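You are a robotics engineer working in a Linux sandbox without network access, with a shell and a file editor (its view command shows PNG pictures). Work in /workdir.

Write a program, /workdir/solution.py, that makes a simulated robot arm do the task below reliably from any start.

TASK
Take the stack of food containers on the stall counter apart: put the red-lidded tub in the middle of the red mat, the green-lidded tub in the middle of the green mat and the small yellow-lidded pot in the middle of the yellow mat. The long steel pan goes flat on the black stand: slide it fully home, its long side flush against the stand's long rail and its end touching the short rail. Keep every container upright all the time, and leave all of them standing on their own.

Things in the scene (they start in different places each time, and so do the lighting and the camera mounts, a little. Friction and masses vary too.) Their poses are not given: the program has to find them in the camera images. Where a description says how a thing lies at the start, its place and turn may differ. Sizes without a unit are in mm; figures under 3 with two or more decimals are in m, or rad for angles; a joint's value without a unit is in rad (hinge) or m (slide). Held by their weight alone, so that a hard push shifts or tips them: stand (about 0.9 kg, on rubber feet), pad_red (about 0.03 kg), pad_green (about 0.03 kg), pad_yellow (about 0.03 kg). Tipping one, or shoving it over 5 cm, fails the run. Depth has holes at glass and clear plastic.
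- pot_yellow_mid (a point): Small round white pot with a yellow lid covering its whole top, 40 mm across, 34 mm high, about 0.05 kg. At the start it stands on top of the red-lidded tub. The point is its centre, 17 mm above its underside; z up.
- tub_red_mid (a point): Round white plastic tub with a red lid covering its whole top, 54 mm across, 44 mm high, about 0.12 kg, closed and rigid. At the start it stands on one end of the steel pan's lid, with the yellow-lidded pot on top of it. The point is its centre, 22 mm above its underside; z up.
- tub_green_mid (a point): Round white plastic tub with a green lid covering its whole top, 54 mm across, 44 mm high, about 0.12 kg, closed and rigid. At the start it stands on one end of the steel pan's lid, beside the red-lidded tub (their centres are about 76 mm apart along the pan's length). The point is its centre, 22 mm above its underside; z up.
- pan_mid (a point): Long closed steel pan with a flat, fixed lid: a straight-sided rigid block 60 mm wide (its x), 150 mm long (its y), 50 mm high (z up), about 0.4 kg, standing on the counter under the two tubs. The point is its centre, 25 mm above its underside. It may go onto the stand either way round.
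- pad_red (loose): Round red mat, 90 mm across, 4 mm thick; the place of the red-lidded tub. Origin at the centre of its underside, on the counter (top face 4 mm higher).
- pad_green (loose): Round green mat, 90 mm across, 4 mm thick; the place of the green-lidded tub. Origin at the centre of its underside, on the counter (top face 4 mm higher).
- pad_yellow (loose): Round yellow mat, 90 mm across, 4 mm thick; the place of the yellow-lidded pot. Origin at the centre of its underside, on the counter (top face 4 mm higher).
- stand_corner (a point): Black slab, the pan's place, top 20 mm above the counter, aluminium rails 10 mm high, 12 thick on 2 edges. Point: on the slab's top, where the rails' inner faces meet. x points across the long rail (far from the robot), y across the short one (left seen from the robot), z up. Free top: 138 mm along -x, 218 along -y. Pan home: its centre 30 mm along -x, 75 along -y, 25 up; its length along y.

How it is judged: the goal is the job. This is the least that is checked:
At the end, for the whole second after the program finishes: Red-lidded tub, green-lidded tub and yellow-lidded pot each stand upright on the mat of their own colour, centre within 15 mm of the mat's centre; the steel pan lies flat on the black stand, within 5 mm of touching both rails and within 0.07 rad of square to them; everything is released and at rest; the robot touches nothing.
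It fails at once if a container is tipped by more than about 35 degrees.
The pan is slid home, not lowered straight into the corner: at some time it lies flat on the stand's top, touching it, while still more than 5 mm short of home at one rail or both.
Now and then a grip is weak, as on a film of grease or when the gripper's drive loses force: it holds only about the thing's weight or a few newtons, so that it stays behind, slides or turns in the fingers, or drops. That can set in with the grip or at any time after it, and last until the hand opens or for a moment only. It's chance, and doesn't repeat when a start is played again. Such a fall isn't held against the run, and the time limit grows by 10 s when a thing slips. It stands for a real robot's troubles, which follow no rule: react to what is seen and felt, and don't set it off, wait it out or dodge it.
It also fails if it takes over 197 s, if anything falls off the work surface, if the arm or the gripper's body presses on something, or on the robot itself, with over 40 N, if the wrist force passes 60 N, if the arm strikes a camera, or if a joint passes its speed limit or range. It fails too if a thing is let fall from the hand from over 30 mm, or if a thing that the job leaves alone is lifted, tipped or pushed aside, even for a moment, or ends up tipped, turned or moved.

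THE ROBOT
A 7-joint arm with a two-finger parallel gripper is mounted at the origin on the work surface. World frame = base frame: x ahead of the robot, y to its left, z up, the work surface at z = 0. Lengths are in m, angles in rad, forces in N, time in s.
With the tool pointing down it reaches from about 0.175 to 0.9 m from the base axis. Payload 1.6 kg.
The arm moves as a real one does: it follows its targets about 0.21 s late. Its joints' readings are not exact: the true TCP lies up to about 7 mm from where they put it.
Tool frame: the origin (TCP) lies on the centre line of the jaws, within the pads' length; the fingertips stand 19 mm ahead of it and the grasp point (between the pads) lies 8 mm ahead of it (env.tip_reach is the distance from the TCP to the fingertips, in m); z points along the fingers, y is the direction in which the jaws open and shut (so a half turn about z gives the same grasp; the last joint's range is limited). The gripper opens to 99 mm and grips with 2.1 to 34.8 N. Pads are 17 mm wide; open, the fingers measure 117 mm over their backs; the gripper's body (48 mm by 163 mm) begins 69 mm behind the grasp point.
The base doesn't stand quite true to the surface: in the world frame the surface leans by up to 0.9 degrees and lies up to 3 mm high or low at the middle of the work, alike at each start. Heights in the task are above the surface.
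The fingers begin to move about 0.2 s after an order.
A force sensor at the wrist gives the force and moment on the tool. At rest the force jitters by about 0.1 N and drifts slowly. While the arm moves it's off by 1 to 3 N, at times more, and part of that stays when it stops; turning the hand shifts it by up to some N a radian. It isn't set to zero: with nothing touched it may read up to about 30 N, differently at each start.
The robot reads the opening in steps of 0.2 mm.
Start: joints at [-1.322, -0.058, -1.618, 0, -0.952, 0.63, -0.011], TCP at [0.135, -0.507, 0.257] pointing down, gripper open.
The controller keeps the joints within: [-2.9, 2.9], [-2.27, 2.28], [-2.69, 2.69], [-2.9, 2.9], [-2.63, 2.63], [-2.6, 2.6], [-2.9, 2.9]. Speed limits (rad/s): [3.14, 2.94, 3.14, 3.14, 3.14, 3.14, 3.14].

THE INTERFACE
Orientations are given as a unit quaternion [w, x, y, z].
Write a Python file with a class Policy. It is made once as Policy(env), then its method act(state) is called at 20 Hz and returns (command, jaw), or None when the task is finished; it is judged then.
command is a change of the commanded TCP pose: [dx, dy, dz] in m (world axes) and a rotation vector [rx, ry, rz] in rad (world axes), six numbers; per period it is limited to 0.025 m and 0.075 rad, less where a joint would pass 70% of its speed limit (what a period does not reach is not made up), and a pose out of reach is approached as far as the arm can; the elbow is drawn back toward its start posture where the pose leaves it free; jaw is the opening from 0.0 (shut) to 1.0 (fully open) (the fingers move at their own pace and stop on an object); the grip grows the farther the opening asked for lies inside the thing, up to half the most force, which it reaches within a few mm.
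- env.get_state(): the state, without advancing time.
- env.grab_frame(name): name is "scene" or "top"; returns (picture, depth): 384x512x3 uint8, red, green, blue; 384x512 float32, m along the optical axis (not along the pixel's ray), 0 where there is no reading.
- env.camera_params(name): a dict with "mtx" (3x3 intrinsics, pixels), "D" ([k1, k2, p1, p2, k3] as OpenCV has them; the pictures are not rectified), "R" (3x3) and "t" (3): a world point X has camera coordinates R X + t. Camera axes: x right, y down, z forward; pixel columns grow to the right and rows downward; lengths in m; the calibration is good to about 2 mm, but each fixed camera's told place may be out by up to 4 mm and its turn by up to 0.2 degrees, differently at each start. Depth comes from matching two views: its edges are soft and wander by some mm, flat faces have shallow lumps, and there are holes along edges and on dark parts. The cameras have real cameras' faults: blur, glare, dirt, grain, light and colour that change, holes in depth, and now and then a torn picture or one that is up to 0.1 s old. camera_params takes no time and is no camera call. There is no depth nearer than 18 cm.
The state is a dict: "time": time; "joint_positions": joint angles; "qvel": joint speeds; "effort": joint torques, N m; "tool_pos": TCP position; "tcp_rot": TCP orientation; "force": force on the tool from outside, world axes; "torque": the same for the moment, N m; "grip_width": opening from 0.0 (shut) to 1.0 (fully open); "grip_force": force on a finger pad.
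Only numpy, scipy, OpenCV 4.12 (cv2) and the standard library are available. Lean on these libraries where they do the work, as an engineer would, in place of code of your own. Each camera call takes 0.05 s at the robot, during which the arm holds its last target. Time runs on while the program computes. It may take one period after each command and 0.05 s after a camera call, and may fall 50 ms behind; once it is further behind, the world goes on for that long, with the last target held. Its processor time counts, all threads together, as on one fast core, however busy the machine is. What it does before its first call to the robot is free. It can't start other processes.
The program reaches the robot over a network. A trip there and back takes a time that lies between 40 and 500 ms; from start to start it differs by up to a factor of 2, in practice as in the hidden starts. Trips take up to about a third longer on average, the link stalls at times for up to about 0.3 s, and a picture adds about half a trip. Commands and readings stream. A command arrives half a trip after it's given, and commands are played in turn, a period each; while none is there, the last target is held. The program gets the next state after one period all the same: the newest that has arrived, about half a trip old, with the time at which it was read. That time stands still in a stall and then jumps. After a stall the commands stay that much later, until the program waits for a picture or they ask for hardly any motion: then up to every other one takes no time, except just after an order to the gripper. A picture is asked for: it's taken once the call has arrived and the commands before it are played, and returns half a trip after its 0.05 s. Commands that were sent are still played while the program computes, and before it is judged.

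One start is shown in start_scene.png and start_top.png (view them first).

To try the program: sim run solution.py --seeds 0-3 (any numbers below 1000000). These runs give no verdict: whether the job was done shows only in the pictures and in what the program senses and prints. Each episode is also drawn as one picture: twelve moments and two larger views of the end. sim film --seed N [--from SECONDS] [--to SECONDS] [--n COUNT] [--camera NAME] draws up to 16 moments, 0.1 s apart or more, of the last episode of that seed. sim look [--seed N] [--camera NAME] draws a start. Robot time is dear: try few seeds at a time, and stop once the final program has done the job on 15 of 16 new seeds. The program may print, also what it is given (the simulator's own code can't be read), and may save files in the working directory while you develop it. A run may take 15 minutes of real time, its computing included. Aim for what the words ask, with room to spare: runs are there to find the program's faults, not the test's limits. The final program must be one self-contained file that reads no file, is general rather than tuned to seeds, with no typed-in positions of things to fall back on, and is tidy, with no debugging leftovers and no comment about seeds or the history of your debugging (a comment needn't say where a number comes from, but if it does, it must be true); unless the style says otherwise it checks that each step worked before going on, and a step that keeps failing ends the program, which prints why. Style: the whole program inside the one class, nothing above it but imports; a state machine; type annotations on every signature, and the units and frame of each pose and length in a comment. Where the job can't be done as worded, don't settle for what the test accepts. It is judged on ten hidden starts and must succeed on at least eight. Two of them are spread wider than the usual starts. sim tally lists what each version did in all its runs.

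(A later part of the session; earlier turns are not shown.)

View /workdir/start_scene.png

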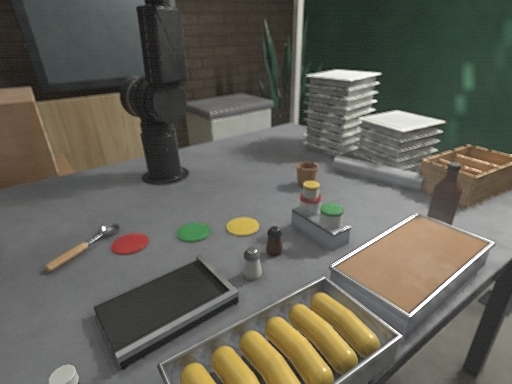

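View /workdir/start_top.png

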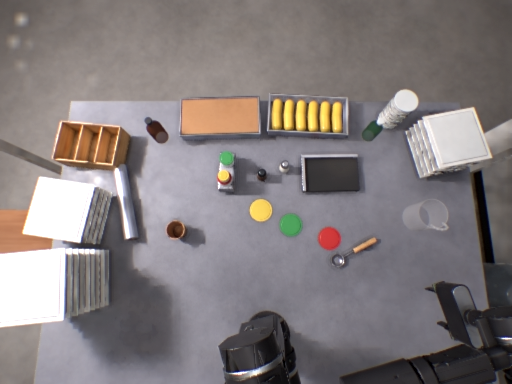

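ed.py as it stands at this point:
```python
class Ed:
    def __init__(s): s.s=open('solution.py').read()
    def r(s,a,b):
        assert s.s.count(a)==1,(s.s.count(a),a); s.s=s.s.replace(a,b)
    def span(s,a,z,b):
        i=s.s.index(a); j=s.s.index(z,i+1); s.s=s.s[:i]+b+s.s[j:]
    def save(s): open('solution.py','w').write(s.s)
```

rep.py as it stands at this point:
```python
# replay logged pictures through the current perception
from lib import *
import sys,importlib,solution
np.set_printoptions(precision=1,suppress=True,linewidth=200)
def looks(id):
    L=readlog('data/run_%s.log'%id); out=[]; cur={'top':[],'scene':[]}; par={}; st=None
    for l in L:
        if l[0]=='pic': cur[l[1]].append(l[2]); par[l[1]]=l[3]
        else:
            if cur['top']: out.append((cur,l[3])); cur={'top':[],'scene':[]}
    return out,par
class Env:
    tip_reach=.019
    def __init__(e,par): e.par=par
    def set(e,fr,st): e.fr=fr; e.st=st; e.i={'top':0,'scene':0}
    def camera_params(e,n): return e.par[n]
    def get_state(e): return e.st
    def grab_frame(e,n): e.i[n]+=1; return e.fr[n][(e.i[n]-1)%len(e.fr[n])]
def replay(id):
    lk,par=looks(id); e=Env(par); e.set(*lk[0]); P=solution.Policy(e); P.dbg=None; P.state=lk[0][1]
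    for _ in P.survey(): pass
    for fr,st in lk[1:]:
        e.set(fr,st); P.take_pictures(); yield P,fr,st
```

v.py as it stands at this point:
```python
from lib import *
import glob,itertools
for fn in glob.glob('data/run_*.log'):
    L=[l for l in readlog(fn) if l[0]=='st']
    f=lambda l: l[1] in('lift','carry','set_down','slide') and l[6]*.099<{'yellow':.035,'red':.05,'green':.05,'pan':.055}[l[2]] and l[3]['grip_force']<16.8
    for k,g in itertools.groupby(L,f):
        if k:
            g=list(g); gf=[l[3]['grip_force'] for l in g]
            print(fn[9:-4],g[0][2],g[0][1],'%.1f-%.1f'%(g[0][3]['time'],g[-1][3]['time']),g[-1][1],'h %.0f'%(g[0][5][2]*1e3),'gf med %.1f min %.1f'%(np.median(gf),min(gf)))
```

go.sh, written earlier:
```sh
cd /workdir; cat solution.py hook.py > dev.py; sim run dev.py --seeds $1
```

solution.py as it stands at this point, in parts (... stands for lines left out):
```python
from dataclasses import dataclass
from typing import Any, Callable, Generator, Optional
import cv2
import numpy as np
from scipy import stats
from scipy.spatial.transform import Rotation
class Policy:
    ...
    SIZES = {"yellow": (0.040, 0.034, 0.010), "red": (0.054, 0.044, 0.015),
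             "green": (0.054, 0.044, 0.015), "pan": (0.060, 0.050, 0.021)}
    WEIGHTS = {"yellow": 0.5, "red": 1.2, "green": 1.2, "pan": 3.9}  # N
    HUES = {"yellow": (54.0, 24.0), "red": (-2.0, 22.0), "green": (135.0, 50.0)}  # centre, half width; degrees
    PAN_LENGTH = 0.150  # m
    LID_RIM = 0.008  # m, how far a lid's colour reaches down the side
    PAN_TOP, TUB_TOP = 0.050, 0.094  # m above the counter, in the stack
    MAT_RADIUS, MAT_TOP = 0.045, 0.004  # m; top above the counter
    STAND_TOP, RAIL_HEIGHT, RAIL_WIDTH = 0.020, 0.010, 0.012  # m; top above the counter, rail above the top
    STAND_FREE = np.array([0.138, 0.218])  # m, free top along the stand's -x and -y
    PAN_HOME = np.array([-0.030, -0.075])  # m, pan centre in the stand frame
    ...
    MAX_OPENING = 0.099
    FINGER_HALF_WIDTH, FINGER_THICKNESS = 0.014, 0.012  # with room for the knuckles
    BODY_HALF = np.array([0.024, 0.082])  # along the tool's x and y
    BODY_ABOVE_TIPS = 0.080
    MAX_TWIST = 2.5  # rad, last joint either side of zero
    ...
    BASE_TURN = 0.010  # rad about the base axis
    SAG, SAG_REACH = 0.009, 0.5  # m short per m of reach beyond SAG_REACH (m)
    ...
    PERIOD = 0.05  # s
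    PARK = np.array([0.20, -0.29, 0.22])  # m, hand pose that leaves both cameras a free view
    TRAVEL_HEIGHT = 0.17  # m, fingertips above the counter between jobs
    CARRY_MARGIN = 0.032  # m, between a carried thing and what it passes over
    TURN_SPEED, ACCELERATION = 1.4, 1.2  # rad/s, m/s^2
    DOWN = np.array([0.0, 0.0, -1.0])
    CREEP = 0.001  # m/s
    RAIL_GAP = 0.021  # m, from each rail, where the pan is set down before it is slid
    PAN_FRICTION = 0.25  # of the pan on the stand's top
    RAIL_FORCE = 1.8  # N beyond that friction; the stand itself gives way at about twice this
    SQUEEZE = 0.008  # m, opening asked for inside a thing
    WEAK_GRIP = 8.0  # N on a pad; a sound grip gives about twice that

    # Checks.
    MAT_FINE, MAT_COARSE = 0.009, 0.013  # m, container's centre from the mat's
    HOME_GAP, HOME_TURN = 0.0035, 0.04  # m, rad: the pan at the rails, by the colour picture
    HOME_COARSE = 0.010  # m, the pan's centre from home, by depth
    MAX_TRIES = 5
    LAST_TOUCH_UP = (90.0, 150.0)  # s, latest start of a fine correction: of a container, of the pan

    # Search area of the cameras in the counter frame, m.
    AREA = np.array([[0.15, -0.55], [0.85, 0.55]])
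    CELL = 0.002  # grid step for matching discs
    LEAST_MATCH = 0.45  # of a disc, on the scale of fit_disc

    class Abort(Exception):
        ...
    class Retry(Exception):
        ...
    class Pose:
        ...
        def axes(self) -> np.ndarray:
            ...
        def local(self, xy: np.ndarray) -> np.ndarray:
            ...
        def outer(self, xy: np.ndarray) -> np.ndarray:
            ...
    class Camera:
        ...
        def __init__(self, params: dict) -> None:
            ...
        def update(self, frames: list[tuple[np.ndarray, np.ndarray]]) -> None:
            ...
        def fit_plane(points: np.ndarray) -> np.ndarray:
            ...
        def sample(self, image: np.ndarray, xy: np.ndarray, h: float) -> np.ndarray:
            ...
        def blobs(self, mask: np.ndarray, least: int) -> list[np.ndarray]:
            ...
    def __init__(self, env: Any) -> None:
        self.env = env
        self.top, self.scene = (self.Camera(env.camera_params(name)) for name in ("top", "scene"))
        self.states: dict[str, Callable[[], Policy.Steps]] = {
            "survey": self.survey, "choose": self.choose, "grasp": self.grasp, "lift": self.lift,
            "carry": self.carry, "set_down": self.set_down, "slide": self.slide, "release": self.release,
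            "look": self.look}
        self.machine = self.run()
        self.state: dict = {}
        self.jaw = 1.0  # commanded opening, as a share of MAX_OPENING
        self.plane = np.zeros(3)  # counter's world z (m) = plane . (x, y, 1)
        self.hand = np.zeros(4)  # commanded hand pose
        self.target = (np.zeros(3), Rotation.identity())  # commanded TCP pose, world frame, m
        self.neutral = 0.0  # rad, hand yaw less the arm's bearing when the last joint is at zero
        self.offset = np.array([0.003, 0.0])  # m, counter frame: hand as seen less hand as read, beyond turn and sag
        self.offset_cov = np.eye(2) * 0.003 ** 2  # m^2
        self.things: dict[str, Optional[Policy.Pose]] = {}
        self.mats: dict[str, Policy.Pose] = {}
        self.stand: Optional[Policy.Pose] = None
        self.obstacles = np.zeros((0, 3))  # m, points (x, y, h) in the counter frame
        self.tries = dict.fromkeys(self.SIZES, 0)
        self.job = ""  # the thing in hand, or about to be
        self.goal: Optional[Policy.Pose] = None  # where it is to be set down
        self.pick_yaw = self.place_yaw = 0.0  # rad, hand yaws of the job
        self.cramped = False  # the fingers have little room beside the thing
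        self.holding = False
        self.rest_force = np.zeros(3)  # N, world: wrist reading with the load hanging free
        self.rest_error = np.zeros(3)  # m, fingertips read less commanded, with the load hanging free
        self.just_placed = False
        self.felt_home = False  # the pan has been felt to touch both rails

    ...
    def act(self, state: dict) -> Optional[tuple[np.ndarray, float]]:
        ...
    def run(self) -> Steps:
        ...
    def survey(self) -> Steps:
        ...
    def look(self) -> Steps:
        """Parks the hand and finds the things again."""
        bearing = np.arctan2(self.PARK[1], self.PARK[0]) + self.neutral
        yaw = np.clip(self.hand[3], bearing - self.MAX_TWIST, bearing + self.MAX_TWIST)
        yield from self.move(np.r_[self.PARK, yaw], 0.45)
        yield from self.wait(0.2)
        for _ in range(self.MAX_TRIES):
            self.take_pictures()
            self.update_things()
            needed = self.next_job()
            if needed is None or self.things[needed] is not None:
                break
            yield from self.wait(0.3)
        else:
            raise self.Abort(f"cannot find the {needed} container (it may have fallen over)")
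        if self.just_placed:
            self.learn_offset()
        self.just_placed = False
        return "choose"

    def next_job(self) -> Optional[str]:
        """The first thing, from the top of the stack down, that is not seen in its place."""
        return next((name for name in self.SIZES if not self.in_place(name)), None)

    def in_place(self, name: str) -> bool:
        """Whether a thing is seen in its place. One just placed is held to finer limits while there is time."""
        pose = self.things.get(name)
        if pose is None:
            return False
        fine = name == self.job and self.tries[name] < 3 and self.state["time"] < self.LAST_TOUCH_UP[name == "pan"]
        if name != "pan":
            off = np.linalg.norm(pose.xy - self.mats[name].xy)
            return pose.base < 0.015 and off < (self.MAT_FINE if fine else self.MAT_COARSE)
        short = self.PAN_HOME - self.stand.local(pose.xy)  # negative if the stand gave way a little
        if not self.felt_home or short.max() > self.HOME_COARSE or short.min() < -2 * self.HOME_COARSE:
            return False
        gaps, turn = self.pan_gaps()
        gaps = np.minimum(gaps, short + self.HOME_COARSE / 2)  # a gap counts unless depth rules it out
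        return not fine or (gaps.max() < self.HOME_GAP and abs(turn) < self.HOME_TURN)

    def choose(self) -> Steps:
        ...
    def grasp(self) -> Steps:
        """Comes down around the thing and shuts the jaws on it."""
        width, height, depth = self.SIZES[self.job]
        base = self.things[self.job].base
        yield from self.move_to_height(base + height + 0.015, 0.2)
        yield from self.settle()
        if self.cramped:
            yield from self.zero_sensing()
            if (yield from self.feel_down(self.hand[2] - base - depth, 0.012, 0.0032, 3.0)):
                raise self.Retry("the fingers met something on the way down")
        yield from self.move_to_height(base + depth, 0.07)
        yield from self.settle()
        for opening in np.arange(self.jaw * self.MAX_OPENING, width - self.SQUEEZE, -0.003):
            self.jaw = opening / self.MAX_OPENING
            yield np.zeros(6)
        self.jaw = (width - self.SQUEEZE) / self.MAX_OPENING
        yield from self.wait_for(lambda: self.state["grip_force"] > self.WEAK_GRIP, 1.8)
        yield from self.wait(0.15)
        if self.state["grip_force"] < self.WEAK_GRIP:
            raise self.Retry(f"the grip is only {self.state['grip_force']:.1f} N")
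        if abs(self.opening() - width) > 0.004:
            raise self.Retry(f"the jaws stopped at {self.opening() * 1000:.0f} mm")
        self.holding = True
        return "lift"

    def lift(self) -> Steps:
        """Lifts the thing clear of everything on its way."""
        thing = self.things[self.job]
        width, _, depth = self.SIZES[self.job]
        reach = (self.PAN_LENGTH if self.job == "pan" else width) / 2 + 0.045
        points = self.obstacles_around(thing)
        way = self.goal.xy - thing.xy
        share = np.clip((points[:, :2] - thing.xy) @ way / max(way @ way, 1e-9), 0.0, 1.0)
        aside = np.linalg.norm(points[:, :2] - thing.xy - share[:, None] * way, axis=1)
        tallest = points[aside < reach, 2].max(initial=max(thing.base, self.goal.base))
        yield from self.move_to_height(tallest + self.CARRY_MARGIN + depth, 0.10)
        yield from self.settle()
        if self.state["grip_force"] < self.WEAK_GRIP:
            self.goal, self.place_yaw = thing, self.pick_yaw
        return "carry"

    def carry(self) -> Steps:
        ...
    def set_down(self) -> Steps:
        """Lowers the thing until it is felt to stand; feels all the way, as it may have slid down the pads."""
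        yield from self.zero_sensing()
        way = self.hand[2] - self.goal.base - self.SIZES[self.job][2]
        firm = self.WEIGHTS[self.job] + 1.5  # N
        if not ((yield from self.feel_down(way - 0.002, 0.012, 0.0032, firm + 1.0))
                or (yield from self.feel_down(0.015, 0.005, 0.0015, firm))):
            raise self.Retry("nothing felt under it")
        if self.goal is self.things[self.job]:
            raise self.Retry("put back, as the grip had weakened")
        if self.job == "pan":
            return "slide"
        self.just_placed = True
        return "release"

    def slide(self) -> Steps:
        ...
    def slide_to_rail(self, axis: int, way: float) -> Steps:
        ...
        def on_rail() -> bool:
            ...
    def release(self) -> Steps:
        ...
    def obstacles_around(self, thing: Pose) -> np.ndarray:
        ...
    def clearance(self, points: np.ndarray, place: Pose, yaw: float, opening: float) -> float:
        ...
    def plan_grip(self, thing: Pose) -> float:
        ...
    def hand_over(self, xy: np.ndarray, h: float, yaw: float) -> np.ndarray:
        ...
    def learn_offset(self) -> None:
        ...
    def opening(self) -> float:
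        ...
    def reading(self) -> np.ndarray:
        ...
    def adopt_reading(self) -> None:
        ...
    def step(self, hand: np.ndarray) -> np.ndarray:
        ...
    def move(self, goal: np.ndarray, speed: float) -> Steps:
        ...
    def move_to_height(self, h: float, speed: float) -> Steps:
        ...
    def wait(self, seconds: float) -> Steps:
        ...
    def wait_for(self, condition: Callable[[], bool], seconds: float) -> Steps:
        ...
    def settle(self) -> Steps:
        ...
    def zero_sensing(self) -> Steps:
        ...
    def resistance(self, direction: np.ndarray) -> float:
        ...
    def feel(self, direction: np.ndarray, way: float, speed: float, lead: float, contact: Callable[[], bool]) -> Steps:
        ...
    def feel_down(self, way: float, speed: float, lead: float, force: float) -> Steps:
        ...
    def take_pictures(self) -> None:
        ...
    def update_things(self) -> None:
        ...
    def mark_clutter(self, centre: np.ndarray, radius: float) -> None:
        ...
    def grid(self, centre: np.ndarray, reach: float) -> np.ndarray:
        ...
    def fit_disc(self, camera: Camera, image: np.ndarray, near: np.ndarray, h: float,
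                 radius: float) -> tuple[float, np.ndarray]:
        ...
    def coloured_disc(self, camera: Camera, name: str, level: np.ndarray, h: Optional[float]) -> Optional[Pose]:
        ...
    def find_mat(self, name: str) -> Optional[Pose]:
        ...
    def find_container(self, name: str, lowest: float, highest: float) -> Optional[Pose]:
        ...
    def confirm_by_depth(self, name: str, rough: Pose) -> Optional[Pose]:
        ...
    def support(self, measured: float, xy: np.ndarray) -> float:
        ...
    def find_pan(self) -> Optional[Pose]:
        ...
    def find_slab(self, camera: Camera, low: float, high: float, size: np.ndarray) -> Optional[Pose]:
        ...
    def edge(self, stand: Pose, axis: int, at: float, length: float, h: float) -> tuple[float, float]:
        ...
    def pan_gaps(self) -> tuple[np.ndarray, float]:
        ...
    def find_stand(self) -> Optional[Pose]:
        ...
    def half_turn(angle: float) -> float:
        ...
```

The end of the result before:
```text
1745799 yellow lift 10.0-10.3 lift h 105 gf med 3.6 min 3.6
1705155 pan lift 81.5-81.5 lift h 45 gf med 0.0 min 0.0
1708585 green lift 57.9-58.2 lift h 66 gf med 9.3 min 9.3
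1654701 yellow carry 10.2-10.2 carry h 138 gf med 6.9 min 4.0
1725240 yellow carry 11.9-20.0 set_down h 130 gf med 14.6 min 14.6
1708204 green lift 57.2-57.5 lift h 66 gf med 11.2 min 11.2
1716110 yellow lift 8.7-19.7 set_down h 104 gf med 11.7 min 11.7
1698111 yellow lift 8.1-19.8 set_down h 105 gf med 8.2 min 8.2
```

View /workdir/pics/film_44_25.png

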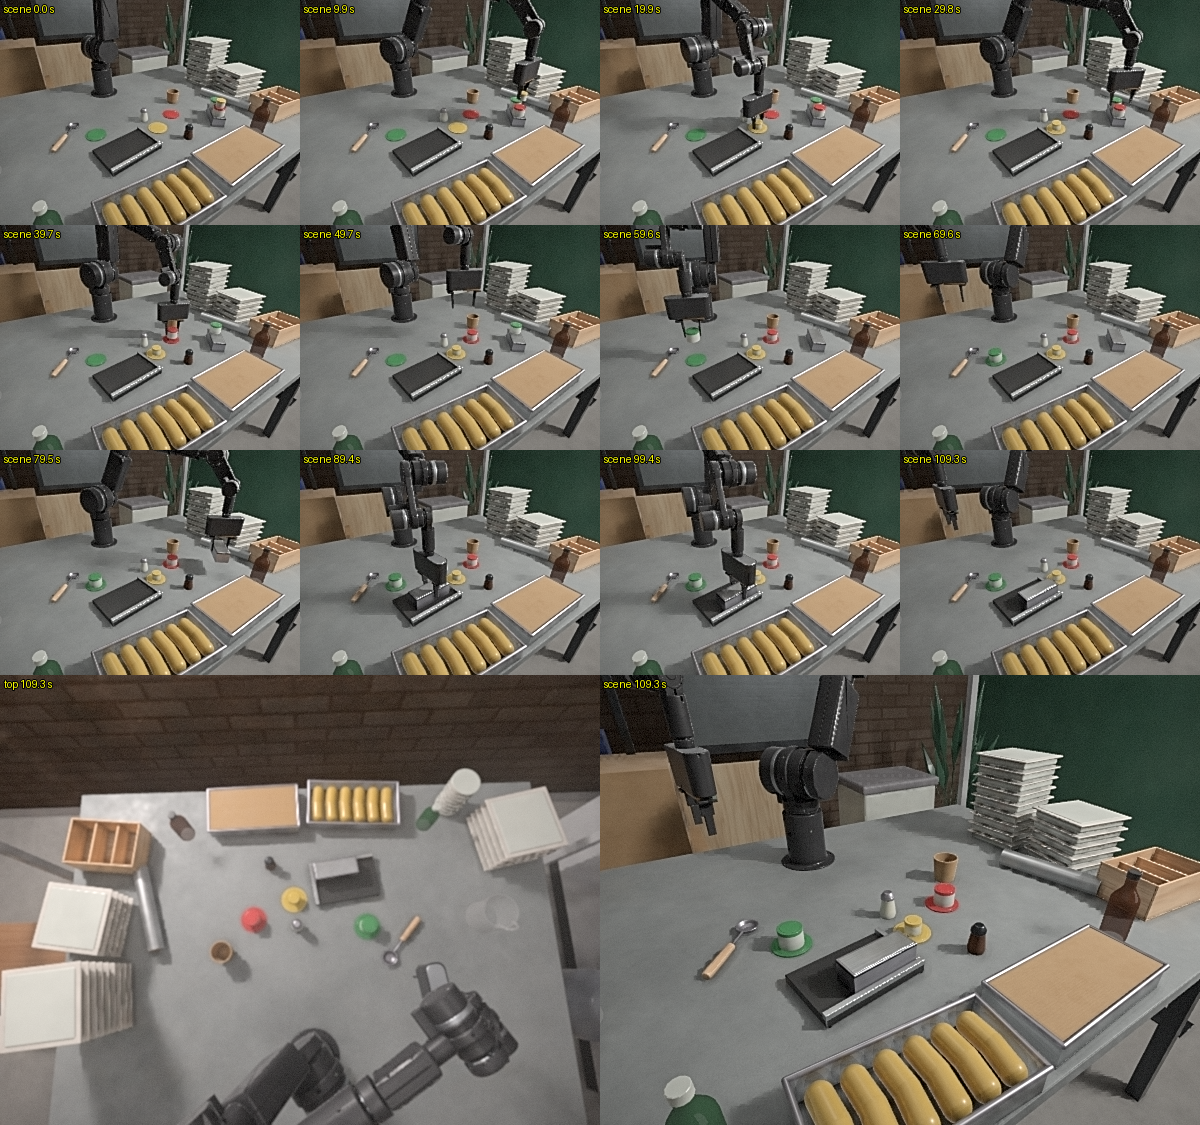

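```bash
cd /workdir; python3 - <<'E'
from ed import Ed
e=Ed()
e.r("WEAK_GRIP = 8.0  # N on a pad; a sound grip gives about twice that","WEAK_GRIP = 14.0  # N on a pad; a sound grip gives 17")
e.r("(90.0, 150.0)  # s, latest start of a fine correction: of a container, of the pan","(90.0, 140.0)  # s, latest start of a correction that could be done without: container, pan")
e.r("""name == self.job and self.tries[name] < 3 and self.state["time"] < self.LAST_TOUCH_UP[name == "pan"]""","name == self.job and self.can_spare_a_try()")
e.r("    def in_place(",'''    def can_spare_a_try(self) -> bool:
        """Whether there are tries and time left to do the present job over."""
        return self.tries[self.job] < 3 and self.state["time"] < self.LAST_TOUCH_UP[self.job == "pan"]

    def in_place(''')
e.r("""        if self.state["grip_force"] < self.WEAK_GRIP:
            self.goal,""","""        if self.state["grip_force"] < self.WEAK_GRIP and self.can_spare_a_try():
            self.goal,""")
e.r('"""Lifts the thing clear of everything on its way."""','"""Lifts the thing clear of everything on its way; if the grip has weakened, it goes back where it was."""')
e.span("        way = self.hand[2] - self.goal.base","        if self.goal is",'''        depth, weight = self.SIZES[self.job][2], self.WEIGHTS[self.job]
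        standing = self.goal.base + depth  # m, fingertips' height when it stands, had it not slid
        if not ((yield from self.feel_down(self.hand[2] - standing - 0.002, 0.012, 0.0032, weight + 2.0))
                or (yield from self.feel_down(depth, 0.005, 0.0015, 1.3 * weight + 0.3))):
            raise self.Retry("nothing felt under it")
''')
e.r("        self.just_placed = True\n","""        self.placed_cleanly = self.state["grip_force"] > self.WEAK_GRIP and abs(self.hand[2] - standing) < 0.003\n""")
e.r("        self.just_placed = False\n        self.felt","        self.placed_cleanly = False  # the last container was set down without having slid\n        self.felt")
e.s=e.s.replace("just_placed","placed_cleanly")
e.save()
E
awk 'length>120' solution.py; bash go.sh 29-36 | grep -v "choose .* open \(80\|94\|99\) *$" | sed 's/ p:\[[^]]*\]@3[0-9] yaw [-0-9.]*//'
```

```text
seed 29: ran (116.17 s, 1.02 s of it while the program computed)
  peaks (forces smoothed over 0.04 s; joint_speed as a share of its limit): {'wrist_N': 15.04, 'joint_speed': 0.43}
  printed:
    ID 1699137
    2.2 survey y:[-38.7 182.7]@94 g:[ -5.  290.3]@50 off [3. 0.]
    25.1 look y:[ 1.8 -0.6]@4 g:[ -4.8 290. ]@50 r:[  4.  554.5]@50 off [ 3.4 -0.7]
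    51.5 look y:[ 2.7 -2.3]@4 g:[ -5.2 290.7]@50 r:[-2.3 -0.8]@4 p:[-172.2  516.7]@0 yaw 0.726 off [ 2.5 -1.4]
    74.6 look y:[ 1.1 -1.8]@4 g:[-2.2 -0.1]@4 r:[-2.7 -1. ]@4 p:[-176.   517.5]@0 yaw 0.687 off [ 2.5 -1.4]
    77.9 choose pan yaw 2.33 1.64 open 83 
    108.9 slide [-1.3  1.9]
    114.6 look y:[ 2.3 -0.5]@4 g:[-1.5 -1.4]@4 r:[-3.3 -1.3]@4 p:[0.9 2.7]@20 yaw 0.018 off [ 2.5 -1.4]
       gaps [-0.6 -4.6] -0.007
    Done after 114.6 s
seed 30: ran (122.81 s, 0.9 s of it while the program computed)
  peaks (forces smoothed over 0.04 s; joint_speed as a share of its limit): {'wrist_N': 16.86, 'joint_speed': 0.43}
  printed:
    ID 1700221
    2.2 survey y:[ 80.3 589.3]@94 g:[180.9 136.6]@50 off [3. 0.]
    27.5 look y:[ 1.6 -5.2]@4 g:[179.7 136.5]@50 r:[ 71.  451.8]@50 off [ 2.  -1.7]
    53.8 look y:[ 0.  -5.1]@4 g:[180.4 136.3]@50 r:[ 1.2 -2.9]@4 p:[-97.4 561.7]@0 yaw 1.425 off [ 2.1 -2.8]
    78.5 look y:[-0.7 -4.4]@4 g:[-1.6  1. ]@4 r:[-0.1 -1.6]@4 p:[-100.4  558.6]@0 yaw 1.345 off [ 1.4 -2.3]
    115.5 slide [0.8 1.5]
    121.2 look y:[-0.4 -4.6]@4 g:[-2.   1.3]@4 r:[ 1.1 -2.6]@4 p:[-1.4  3.6]@20 yaw -0.018 off [ 1.4 -2.3]
       gaps [-1.6 -3.4] -0.000
    Done after 121.2 s
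seed 31: ran (104.94 s, 0.86 s of it while the program computed)
  peaks (forces smoothed over 0.04 s; joint_speed as a share of its limit): {'wrist_N': 14.38, 'joint_speed': 0.37}
  printed:
    ID 1666377
    1.5 survey y:[248.7 206.3]@94 g:[239.9 519.5]@50 off [3. 0.]
    22.8 look y:[1.  1.3]@4 g:[240.3 519.3]@50 r:[111.1  32.6]@50 off [3.1 0.7]
    45.3 look y:[0.6 2.6]@4 g:[240.3 518.9]@50 r:[3.4 0.7]@4 p:[ 75.7 520.7]@0 yaw 0.583 off [5.  0.8]
    67.7 look y:[1.7 1.1]@4 g:[-2.1  1.7]@4 r:[5.  1.1]@4 p:[ 75.5 517.4]@0 yaw 0.642 off [5.1 0.9]
    70.7 choose pan yaw 2.07 1.43 open 83 
    98.8 slide [-1.1 -0.4]
    103.4 look y:[1.9 0.6]@4 g:[-1.5  1.1]@4 r:[2.4 1.6]@4 p:[-1.3  1.7]@20 yaw -0.015 off [5.1 0.9]
       gaps [ 0.4 -2.9] -0.000
    Done after 103.4 s
seed 32: ran (117.59 s, 0.88 s of it while the program computed)
  peaks (forces smoothed over 0.04 s; joint_speed as a share of its limit): {'wrist_N': 17.28, 'joint_speed': 0.41}
  printed:
    ID 1661436
    2.6 survey y:[ 127.2 -295.6]@94 g:[140.1 -29. ]@50 off [3. 0.]
    26.4 look y:[-0.   2.2]@4 g:[140.8 -29.4]@50 r:[  57.4 -151.1]@50 off [3.4 1. ]
    50.7 look y:[0.9 2.2]@4 g:[139.6 -28.5]@50 r:[1.6 1.5]@4 p:[ -82.3 -436. ]@0 yaw -0.131 off [4.4 1.1]
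    73.9 look y:[1.4 2.7]@4 g:[0.7 1.3]@4 r:[0.8 0.4]@4 p:[ -83.  -432.1]@0 yaw -0.152 off [4.6 1.6]
    109.2 slide [-0.5 -0.9]
    116.0 look y:[1.7 2.9]@4 g:[1.3 0.8]@4 r:[1.4 0.5]@4 p:[-0.9  0.8]@20 yaw 0.017 off [4.6 1.6]
       gaps [-1.4 -1.8] -0.000
    Done after 116.0 s
seed 33: ran (116.65 s, 0.77 s of it while the program computed)
  peaks (forces smoothed over 0.04 s; joint_speed as a share of its limit): {'wrist_N': 17.92, 'joint_speed': 0.4}
  printed:
    ID 1683627
    2.2 survey y:[ 37.6 225.9]@94 g:[120.4 335.8]@50 off [3. 0.]
    25.1 look y:[ 3.  -1.2]@4 g:[121.4 336.4]@50 r:[113.6 110.1]@50 off [ 2.9 -0.3]
    49.5 look y:[ 4.3 -1.6]@4 g:[121.  336.4]@50 r:[-2.   0.6]@4 p:[-75.3 439.8]@0 yaw 0.625 off [ 2.6 -0.5]
    73.6 look y:[ 1.8 -0.7]@4 g:[-3.  -1.4]@4 r:[-1.7  1. ]@4 p:[-75.2 434.4]@0 yaw 0.668 off [ 2.5 -1.4]
    109.1 slide [-2.   0.5]
    115.1 look y:[ 3.8 -3.1]@4 g:[-2.6 -0.8]@4 r:[-2.4  0.1]@4 p:[-0.3  1.1]@20 yaw 0.005 off [ 2.5 -1.4]
       gaps [-0.1 -1.8] -0.002
    Done after 115.1 s
seed 34: ran (103.42 s, 0.57 s of it while the program computed)
  peaks (forces smoothed over 0.04 s; joint_speed as a share of its limit): {'wrist_N': 14.32, 'joint_speed': 0.42}
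  printed:
    ID 1713995
    1.6 survey y:[ 202.1 -383.3]@94 g:[ 152.8 -151.7]@50 off [3. 0.]
    23.9 look y:[ 3.7 -0.3]@4 g:[ 150.9 -151.7]@50 r:[142.   88.4]@50 off [3.  0.2]
    45.7 look y:[ 2.3 -1.6]@4 g:[ 151.8 -151.9]@50 r:[-3.3  0.2]@4 p:[  -9.3 -309.4]@0 yaw 0.030 off [ 1.6 -0.2]
    66.6 look y:[ 5.5 -0.8]@4 g:[-0.8 -4.7]@4 r:[-2.8  0.5]@4 p:[  -9.9 -312.6]@0 yaw 0.038 off [ 1.8 -2.1]
    96.1 slide [-0.9 -3.8]
    101.9 look y:[ 5.  -1.6]@4 g:[-0.7 -2.9]@4 r:[-1.1  0.8]@4 p:[0.5 0.3]@20 yaw -0.019 off [ 1.8 -2.1]
       gaps [-1.4 -4.3] -0.007
    Done after 101.9 s
seed 35: ran (103.01 s, 0.83 s of it while the program computed)
  peaks (forces smoothed over 0.04 s; joint_speed as a share of its limit): {'wrist_N': 17.82, 'joint_speed': 0.42}
  printed:
    ID 1694662
    1.5 survey y:[ 127.3 -257.7]@94 g:[  79.6 -573.9]@50 off [3. 0.]
    21.1 look y:[-1.  -0.5]@4 g:[  80.3 -574.9]@50 r:[  28.3 -143.5]@50 off [ 2.7 -0.4]
    40.7 look y:[-1.8 -0.7]@4 g:[  80.1 -575.7]@50 r:[ 1.7 -0.5]@4 p:[-148.7 -527.8]@0 yaw -1.306 off [ 2.8 -0.5]
    62.9 look y:[ 0.  -2.5]@4 g:[-1.4 -0.6]@4 r:[ 1.7 -0.2]@4 p:[-147.3 -527.1]@0 yaw -1.316 off [ 2.8 -0.8]
    96.0 slide [-0.3  2.1]
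    101.5 look y:[-1.4 -0.4]@4 g:[-0.9 -2. ]@4 r:[1.9 1.9]@4 p:[1.1 3.8]@20 yaw 0.031 off [ 2.8 -0.8]
       gaps [-0.4 -0.6] 0.003
    Done after 101.5 s
seed 36: ran (108.18 s, 0.68 s of it while the program computed)
  peaks (forces smoothed over 0.04 s; joint_speed as a share of its limit): {'wrist_N': 16.21, 'joint_speed': 0.41}
  printed:
    ID 1754754
    1.9 survey y:[118.8 347.8]@94 g:[  57.6 -112.1]@50 off [3. 0.]
    23.9 look y:[-1.3 -2.2]@4 g:[  58.2 -113.4]@50 r:[ 59.3 170.4]@50 off [ 2.3 -1.2]
    46.5 look y:[-2.  -2.1]@4 g:[  58.  -113.5]@50 r:[-1.8 -0.1]@4 p:[-106.1  225.6]@0 yaw 1.209 off [ 2.3 -1.4]
    68.1 look y:[-0.8 -3. ]@4 g:[ 2.2 -0.5]@4 r:[-2.5 -1.2]@4 p:[-110.9  225. ]@0 yaw 1.139 off [ 3.3 -1.9]
    71.1 choose pan yaw 2.93 1.79 open 89 
    101.1 slide [2.2 2. ]
    106.6 look y:[-1.5 -2.1]@4 g:[ 2.3 -0.2]@4 r:[-3.  -0.7]@4 p:[ 1.2 -0.8]@20 yaw 0.005 off [ 3.3 -1.9]
       gaps [-0.8 -1.4] -0.006
    Done after 106.6 s
seed 29 drawn, picture: /workdir/pics/film_52_29.png
seed 30 drawn, picture: /workdir/pics/film_52_30.png
seed 31 drawn, picture: /workdir/pics/film_52_31.png
seed 32 drawn, picture: /workdir/pics/film_52_32.png
seed 33 drawn, picture: /workdir/pics/film_52_33.png
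seed 34 drawn, picture: /workdir/pics/film_52_34.png
seed 35 drawn, picture: /workdir/pics/film_52_35.png
seed 36 drawn, picture: /workdir/pics/film_52_36.png
8 run
```

```bash
cd /workdir; cat > v.py <<'E'
from rep import *
T=[]
for id in sys.argv[1:]:
    lk,par=looks(id)
    a,b=[np.median([f[0] for f in lk[k][0]['top']],0)[115:265,140:390,::-1] for k in (0,-1)]
    ga,gb=[cv2.GaussianBlur(x.mean(2),(0,0),.6) for x in (a,b)]; gb=gb*np.median(ga)/np.median(gb)
    o=np.dstack([ga,ga,gb]).clip(0,255)
    T.append(cv2.resize(o.astype(np.uint8),None,fx=2,fy=2,interpolation=cv2.INTER_CUBIC))
cv2.imwrite('pics/a.png',np.vstack([np.hstack(T[i:i+4]) for i in range(0,len(T),4)]))
E
python3 v.py 1699137 1700221 1666377 1661436 1683627 1713995 1694662 1754754 1698111 1654701 1690445 1755314 1716110 1720705 1707830 1705155
```

View /workdir/pics/a.png

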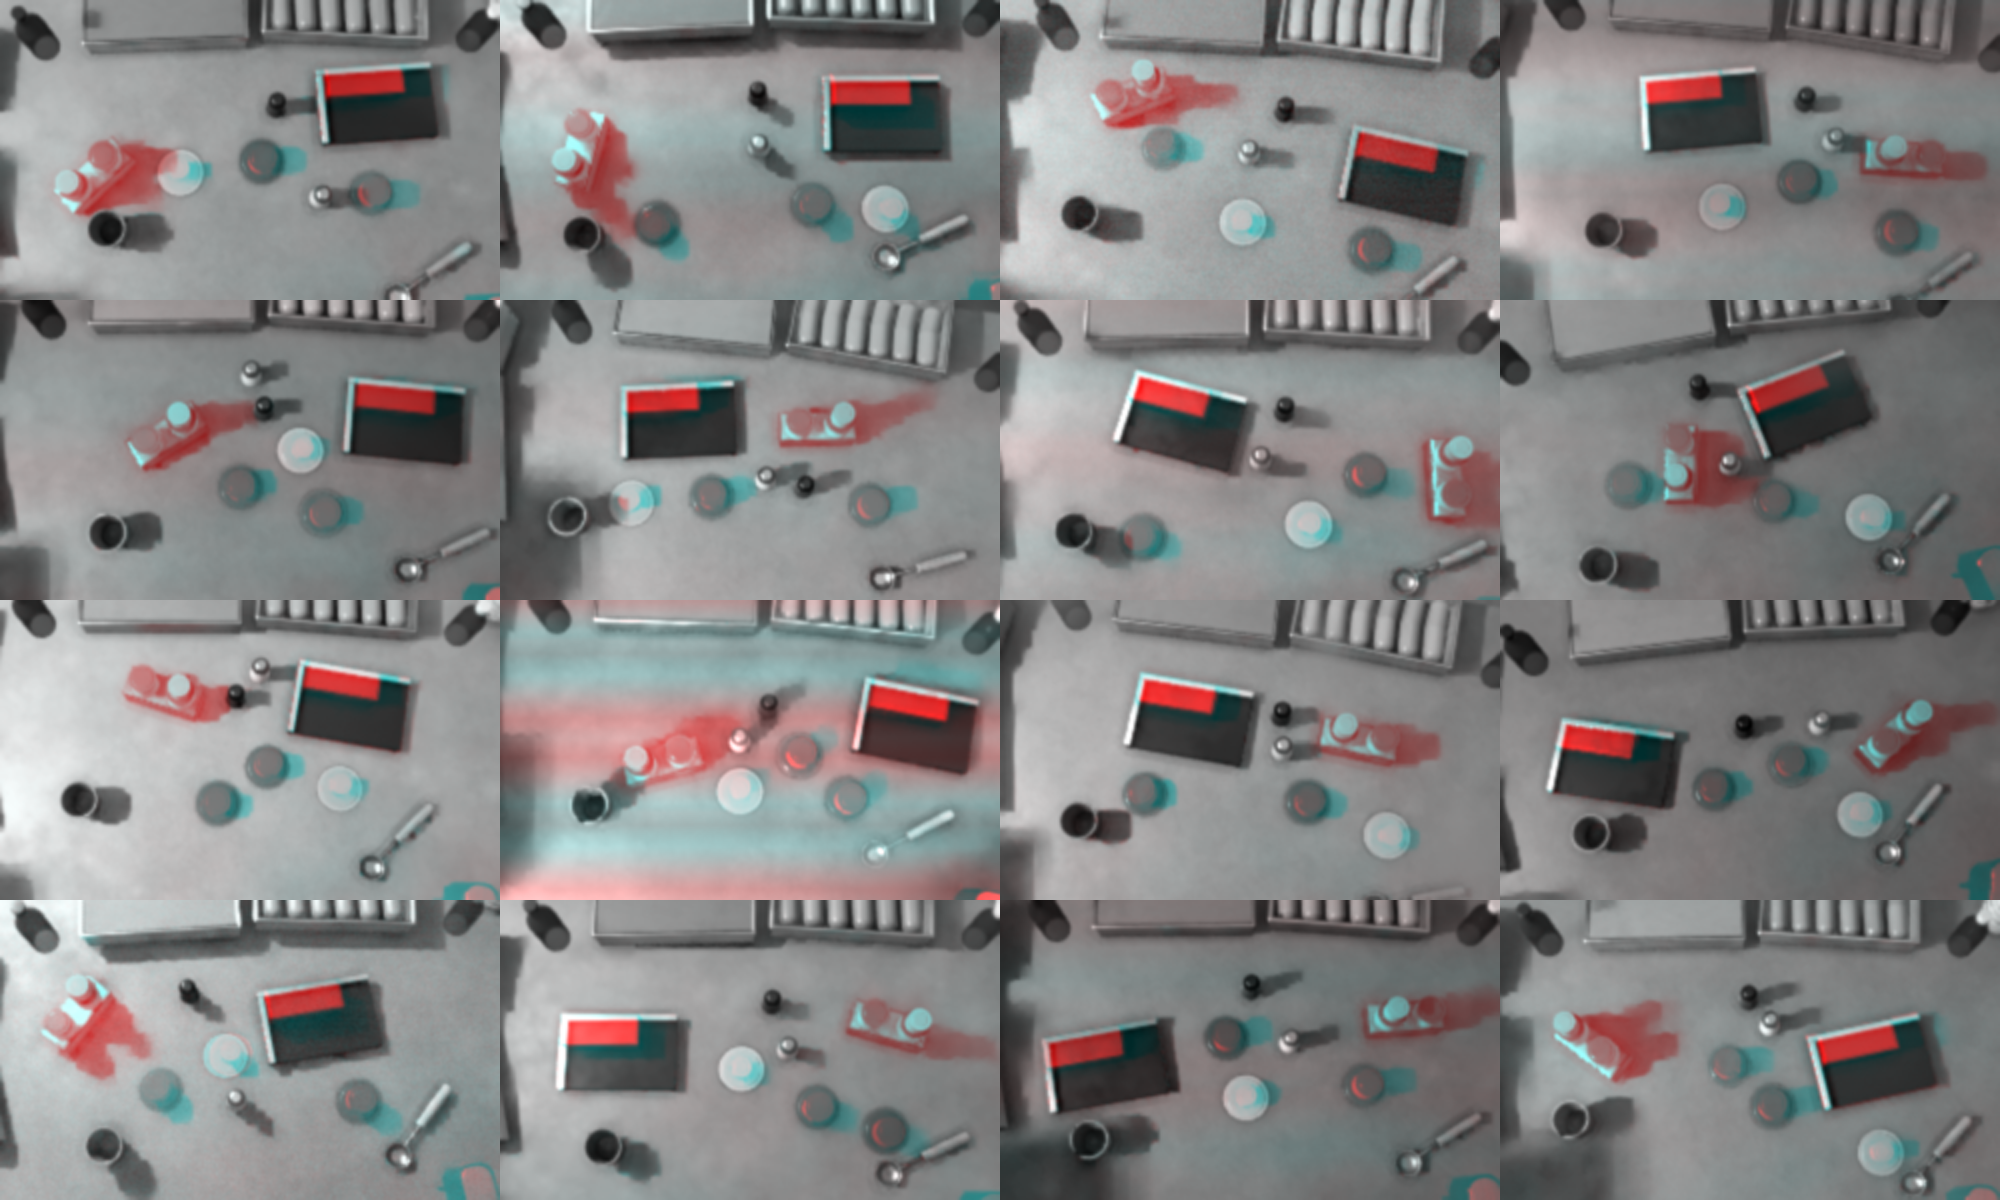

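```bash
cd /workdir; python3 - <<'E'
from ed import Ed
e=Ed()
e.r("the stand itself gives way at about twice this","the stand itself can give way at under twice this")
e.r("""tuple[np.ndarray, float]]:
        self.state = state""",'''tuple[np.ndarray, float]]:
        """One period: (change of the TCP pose in world axes, m and rad; jaw opening), or None at the end."""
        self.state = state''')
e.r("    def run(self) -> Steps:\n",'    def run(self) -> Steps:\n        """Steps through the states; a failed step leads to `release`, a hopeless one ends the program."""\n')
e.r("    def wait(self, seconds: float) -> Steps:\n",'    def wait(self, seconds: float) -> Steps:\n        """Holds still."""\n')
e.r("    DOWN = np.array([0.0, 0.0, -1.0])\n","    DOWN = np.array([0.0, 0.0, -1.0])  # counter frame\n")
e.r("            self.xy = points[..., :2]\n","            self.xy = points[..., :2]  # m, per pixel, counter frame; so is the height\n")
e.r("    tool's x axis about the counter's normal; the jaws move at right angles to it.\n","    tool's x axis about the counter's normal; the jaws move at right angles to it.\n    Lengths written as plain numbers are in m, in the counter frame unless a comment names another.\n")
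e.save()
E
awk 'length>120' solution.py; grep -n "dbg\|seed\|pickle" solution.py; sim run solution.py --seeds 101-108
```

```text
seed 101: ran (111.47 s, 0.33 s of it while the program computed)
  peaks (forces smoothed over 0.04 s; joint_speed as a share of its limit): {'wrist_N': 17.59, 'joint_speed': 0.42}
  printed:
    Done after 110.0 s
seed 102: ran (111.72 s, 0.36 s of it while the program computed)
  peaks (forces smoothed over 0.04 s; joint_speed as a share of its limit): {'wrist_N': 14.66, 'joint_speed': 0.4}
  printed:
    Done after 110.2 s
seed 103: ran (97.78 s, 0.38 s of it while the program computed)
  peaks (forces smoothed over 0.04 s; joint_speed as a share of its limit): {'wrist_N': 14.78, 'joint_speed': 0.41}
  printed:
    Done after 96.4 s
seed 104: ran (112.65 s, 0.5 s of it while the program computed)
  peaks (forces smoothed over 0.04 s; joint_speed as a share of its limit): {'wrist_N': 20.95, 'joint_speed': 0.42}
  printed:
    9.2 s, carry (yellow): it slipped out of the hand
    Done after 111.2 s
seed 105: ran (100.59 s, 0.36 s of it while the program computed)
  peaks (forces smoothed over 0.04 s; joint_speed as a share of its limit): {'wrist_N': 17.69, 'joint_speed': 0.39}
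  printed:
    Done after 99.2 s
seed 106: ran (109.61 s, 0.5 s of it while the program computed)
  peaks (forces smoothed over 0.04 s; joint_speed as a share of its limit): {'wrist_N': 17.99, 'joint_speed': 0.43}
  printed:
    Done after 108.2 s
seed 107: ran (114.52 s, 0.36 s of it while the program computed)
  peaks (forces smoothed over 0.04 s; joint_speed as a share of its limit): {'wrist_N': 17.35, 'joint_speed': 0.42}
  printed:
    Done after 113.0 s
seed 108: ran (111.59 s, 0.35 s of it while the program computed)
  peaks (forces smoothed over 0.04 s; joint_speed as a share of its limit): {'wrist_N': 17.63, 'joint_speed': 0.42}
  printed:
    Done after 110.1 s
seed 101 drawn, picture: /workdir/pics/film_60_101.png
seed 102 drawn, picture: /workdir/pics/film_60_102.png
seed 103 drawn, picture: /workdir/pics/film_60_103.png
seed 104 drawn, picture: /workdir/pics/film_60_104.png
seed 105 drawn, picture: /workdir/pics/film_60_105.png
seed 106 drawn, picture: /workdir/pics/film_60_106.png
seed 107 drawn, picture: /workdir/pics/film_60_107.png
seed 108 drawn, picture: /workdir/pics/film_60_108.png
8 run
```

```bash
cd /workdir; python3 -c "
import cv2,numpy as np
T=[cv2.imread(f'pics/film_60_{s}.png') for s in range(101,109)]
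T=[np.hstack([t[760:1000,130:470],t[820:1060,680:1080]]) for t in T]
cv2.imwrite('pics/a.png',cv2.resize(np.vstack([np.hstack(T[i:i+2]) for i in range(0,8,2)]),None,fx=1.35,fy=1.35,interpolation=cv2.INTER_CUBIC))"; sim film --seed 104 --from 7.6 --to 11 --n 12; sim tally
```

View /workdir/pics/a.png

```text
picture: /workdir/pics/part_1_104.png
versions 1-1: 1 runs
version 2, grab.py: 11 runs, on seeds 1-11; peak wrist force 0 N, highest fall 0 mm, largest shift of a thing to be left alone 0 mm
version 3, exp1.py: 1 runs, on seeds 0; peak wrist force 60 N, highest fall 0 mm, largest shift of a thing to be left alone 0 mm
version 4, exp1.py: 1 runs, on seeds 0; peak wrist force 27 N, highest fall 0 mm, largest shift of a thing to be left alone 0 mm
version 5, dev.py: 1 runs, on seeds 0; peak wrist force 23 N, highest fall 0 mm, largest shift of a thing to be left alone 0 mm
version 6, dev.py: 4 runs, on seeds 1-4; peak wrist force 61 N, highest fall 0 mm, largest shift of a thing to be left alone 0 mm
version 7, exp2.py: 1 runs, on seeds 1; peak wrist force 1 N, highest fall 0 mm, largest shift of a thing to be left alone 0 mm
version 8, dev.py: 4 runs, on seeds 3,5,9,11; peak wrist force 17 N, highest fall 0 mm, largest shift of a thing to be left alone 0 mm
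version 9, dev.py: 8 runs, on seeds 11-18; peak wrist force 20 N, highest fall 0 mm, largest shift of a thing to be left alone 0 mm
version 10, dev.py: 4 runs, on seeds 12,18-20; peak wrist force 19 N, highest fall 0 mm, largest shift of a thing to be left alone 0 mm
version 11, dev.py: 8 runs, on seeds 21-28; peak wrist force 19 N, highest fall 0 mm, largest shift of a thing to be left alone 0 mm
version 12, dev.py: 8 runs, on seeds 29-36; peak wrist force 18 N, highest fall 0 mm, largest shift of a thing to be left alone 0 mm
version 13, solution.py as it stands: 8 runs, on seeds 101-108; peak wrist force 21 N, highest fall 7 mm, largest shift of a thing to be left alone 0 mm
```

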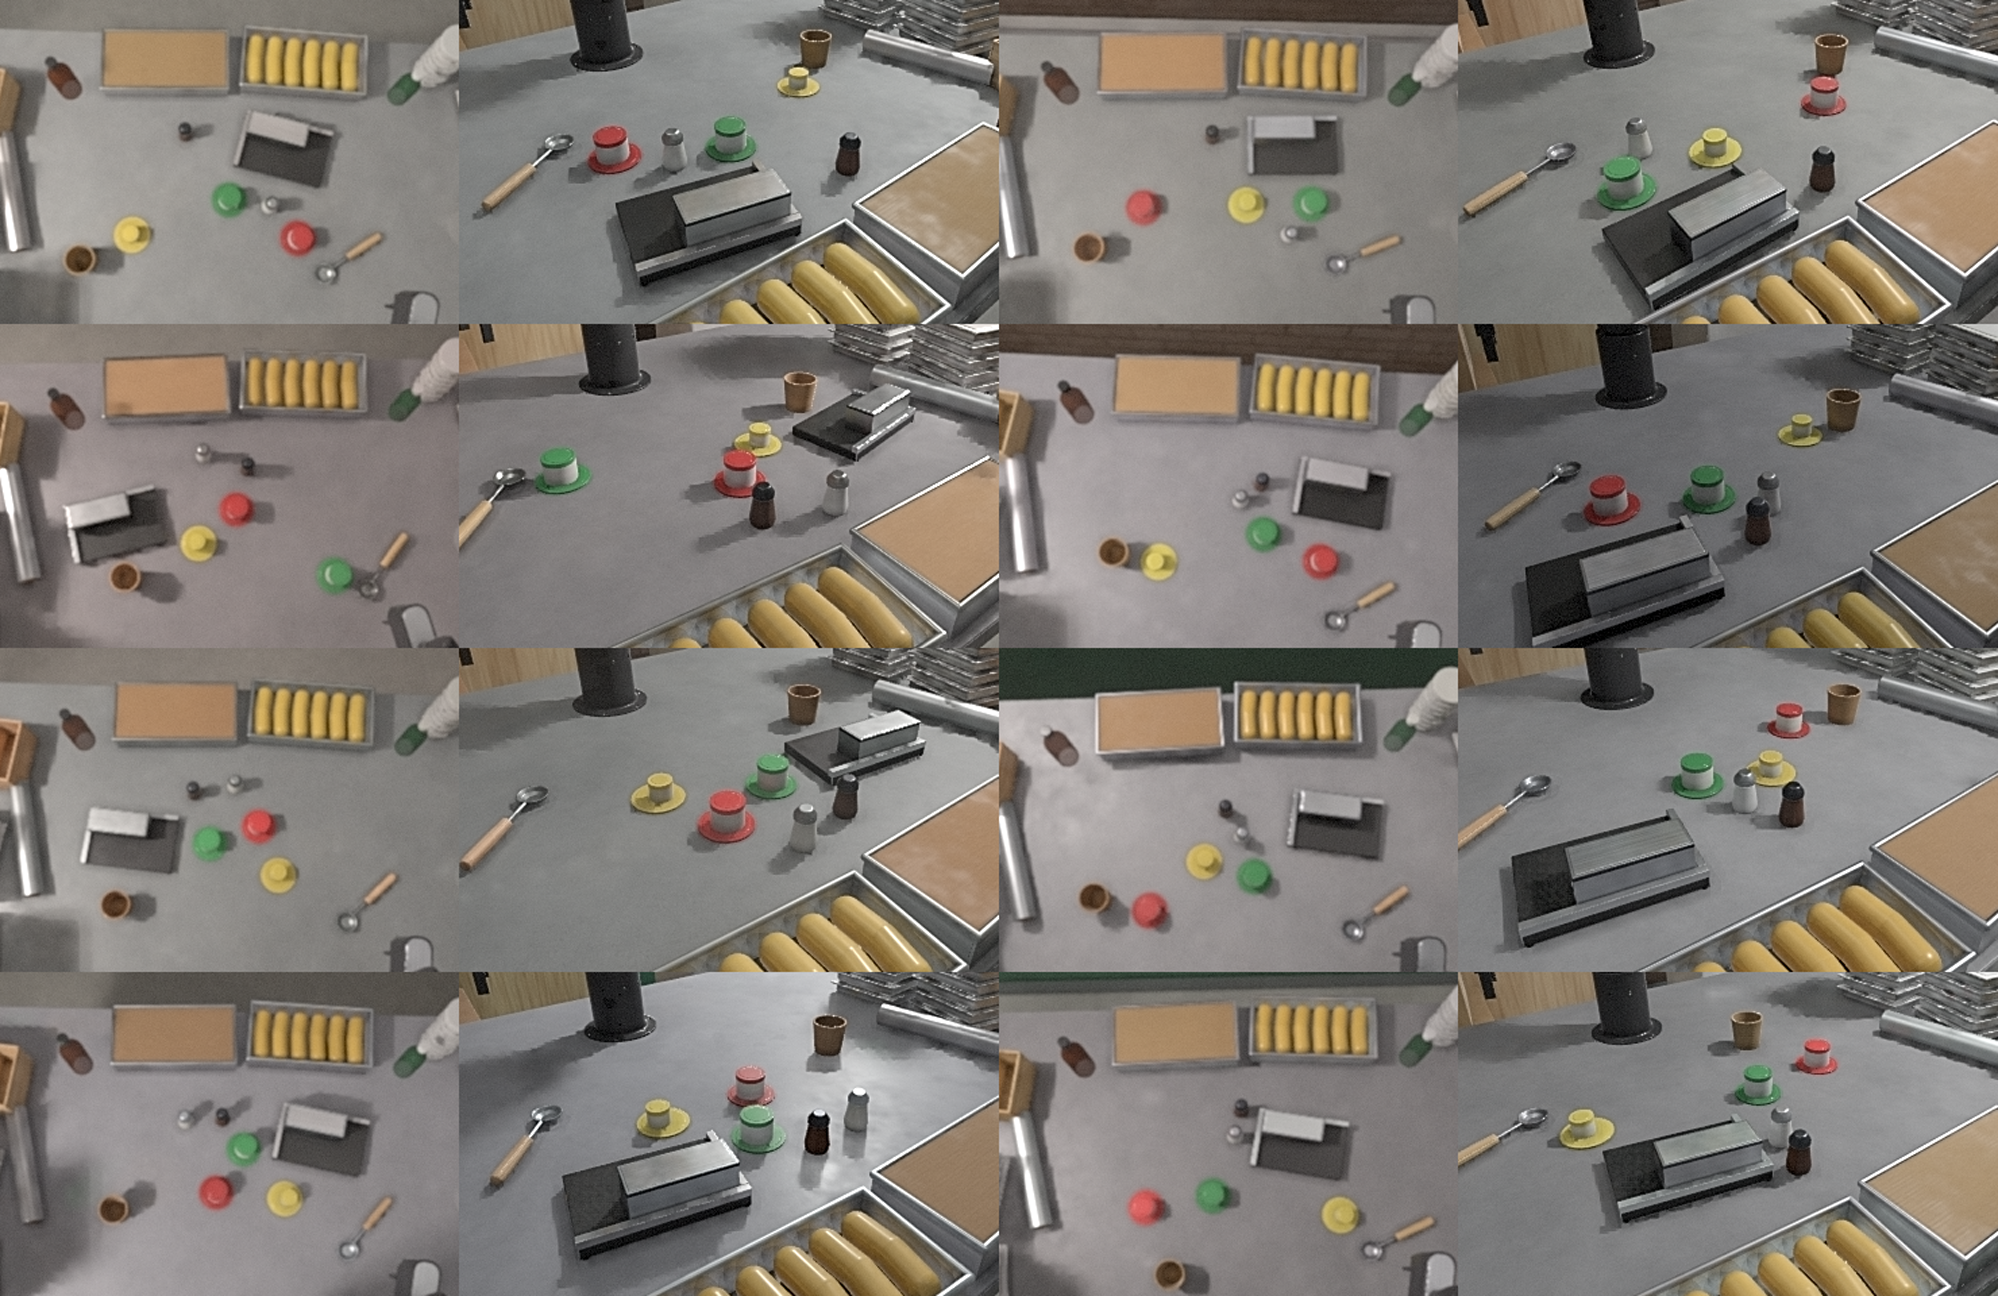

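View /workdir/pics/part_1_104.png

```bash
cd /workdir; mkdir -p dev_tools; mv grab.py exp1.py exp2.py v.py t.py p.py sl.py fin.py reg.py reg2.py rep.py lib.py ed.py hook.py dev.py go.sh data dev_tools/; rm -rf __pycache__; ls; wc -l solution.py
```

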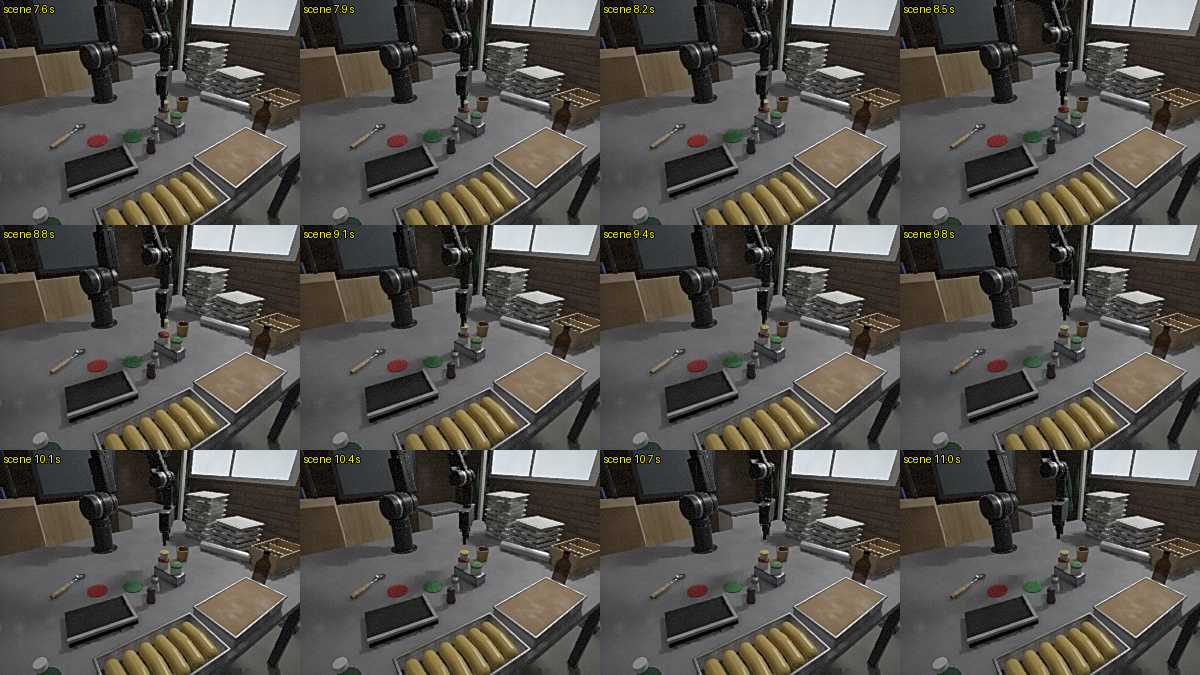

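```text
dev_tools
pics
solution.py
start_scene.png
start_top.png
772 solution.py
```

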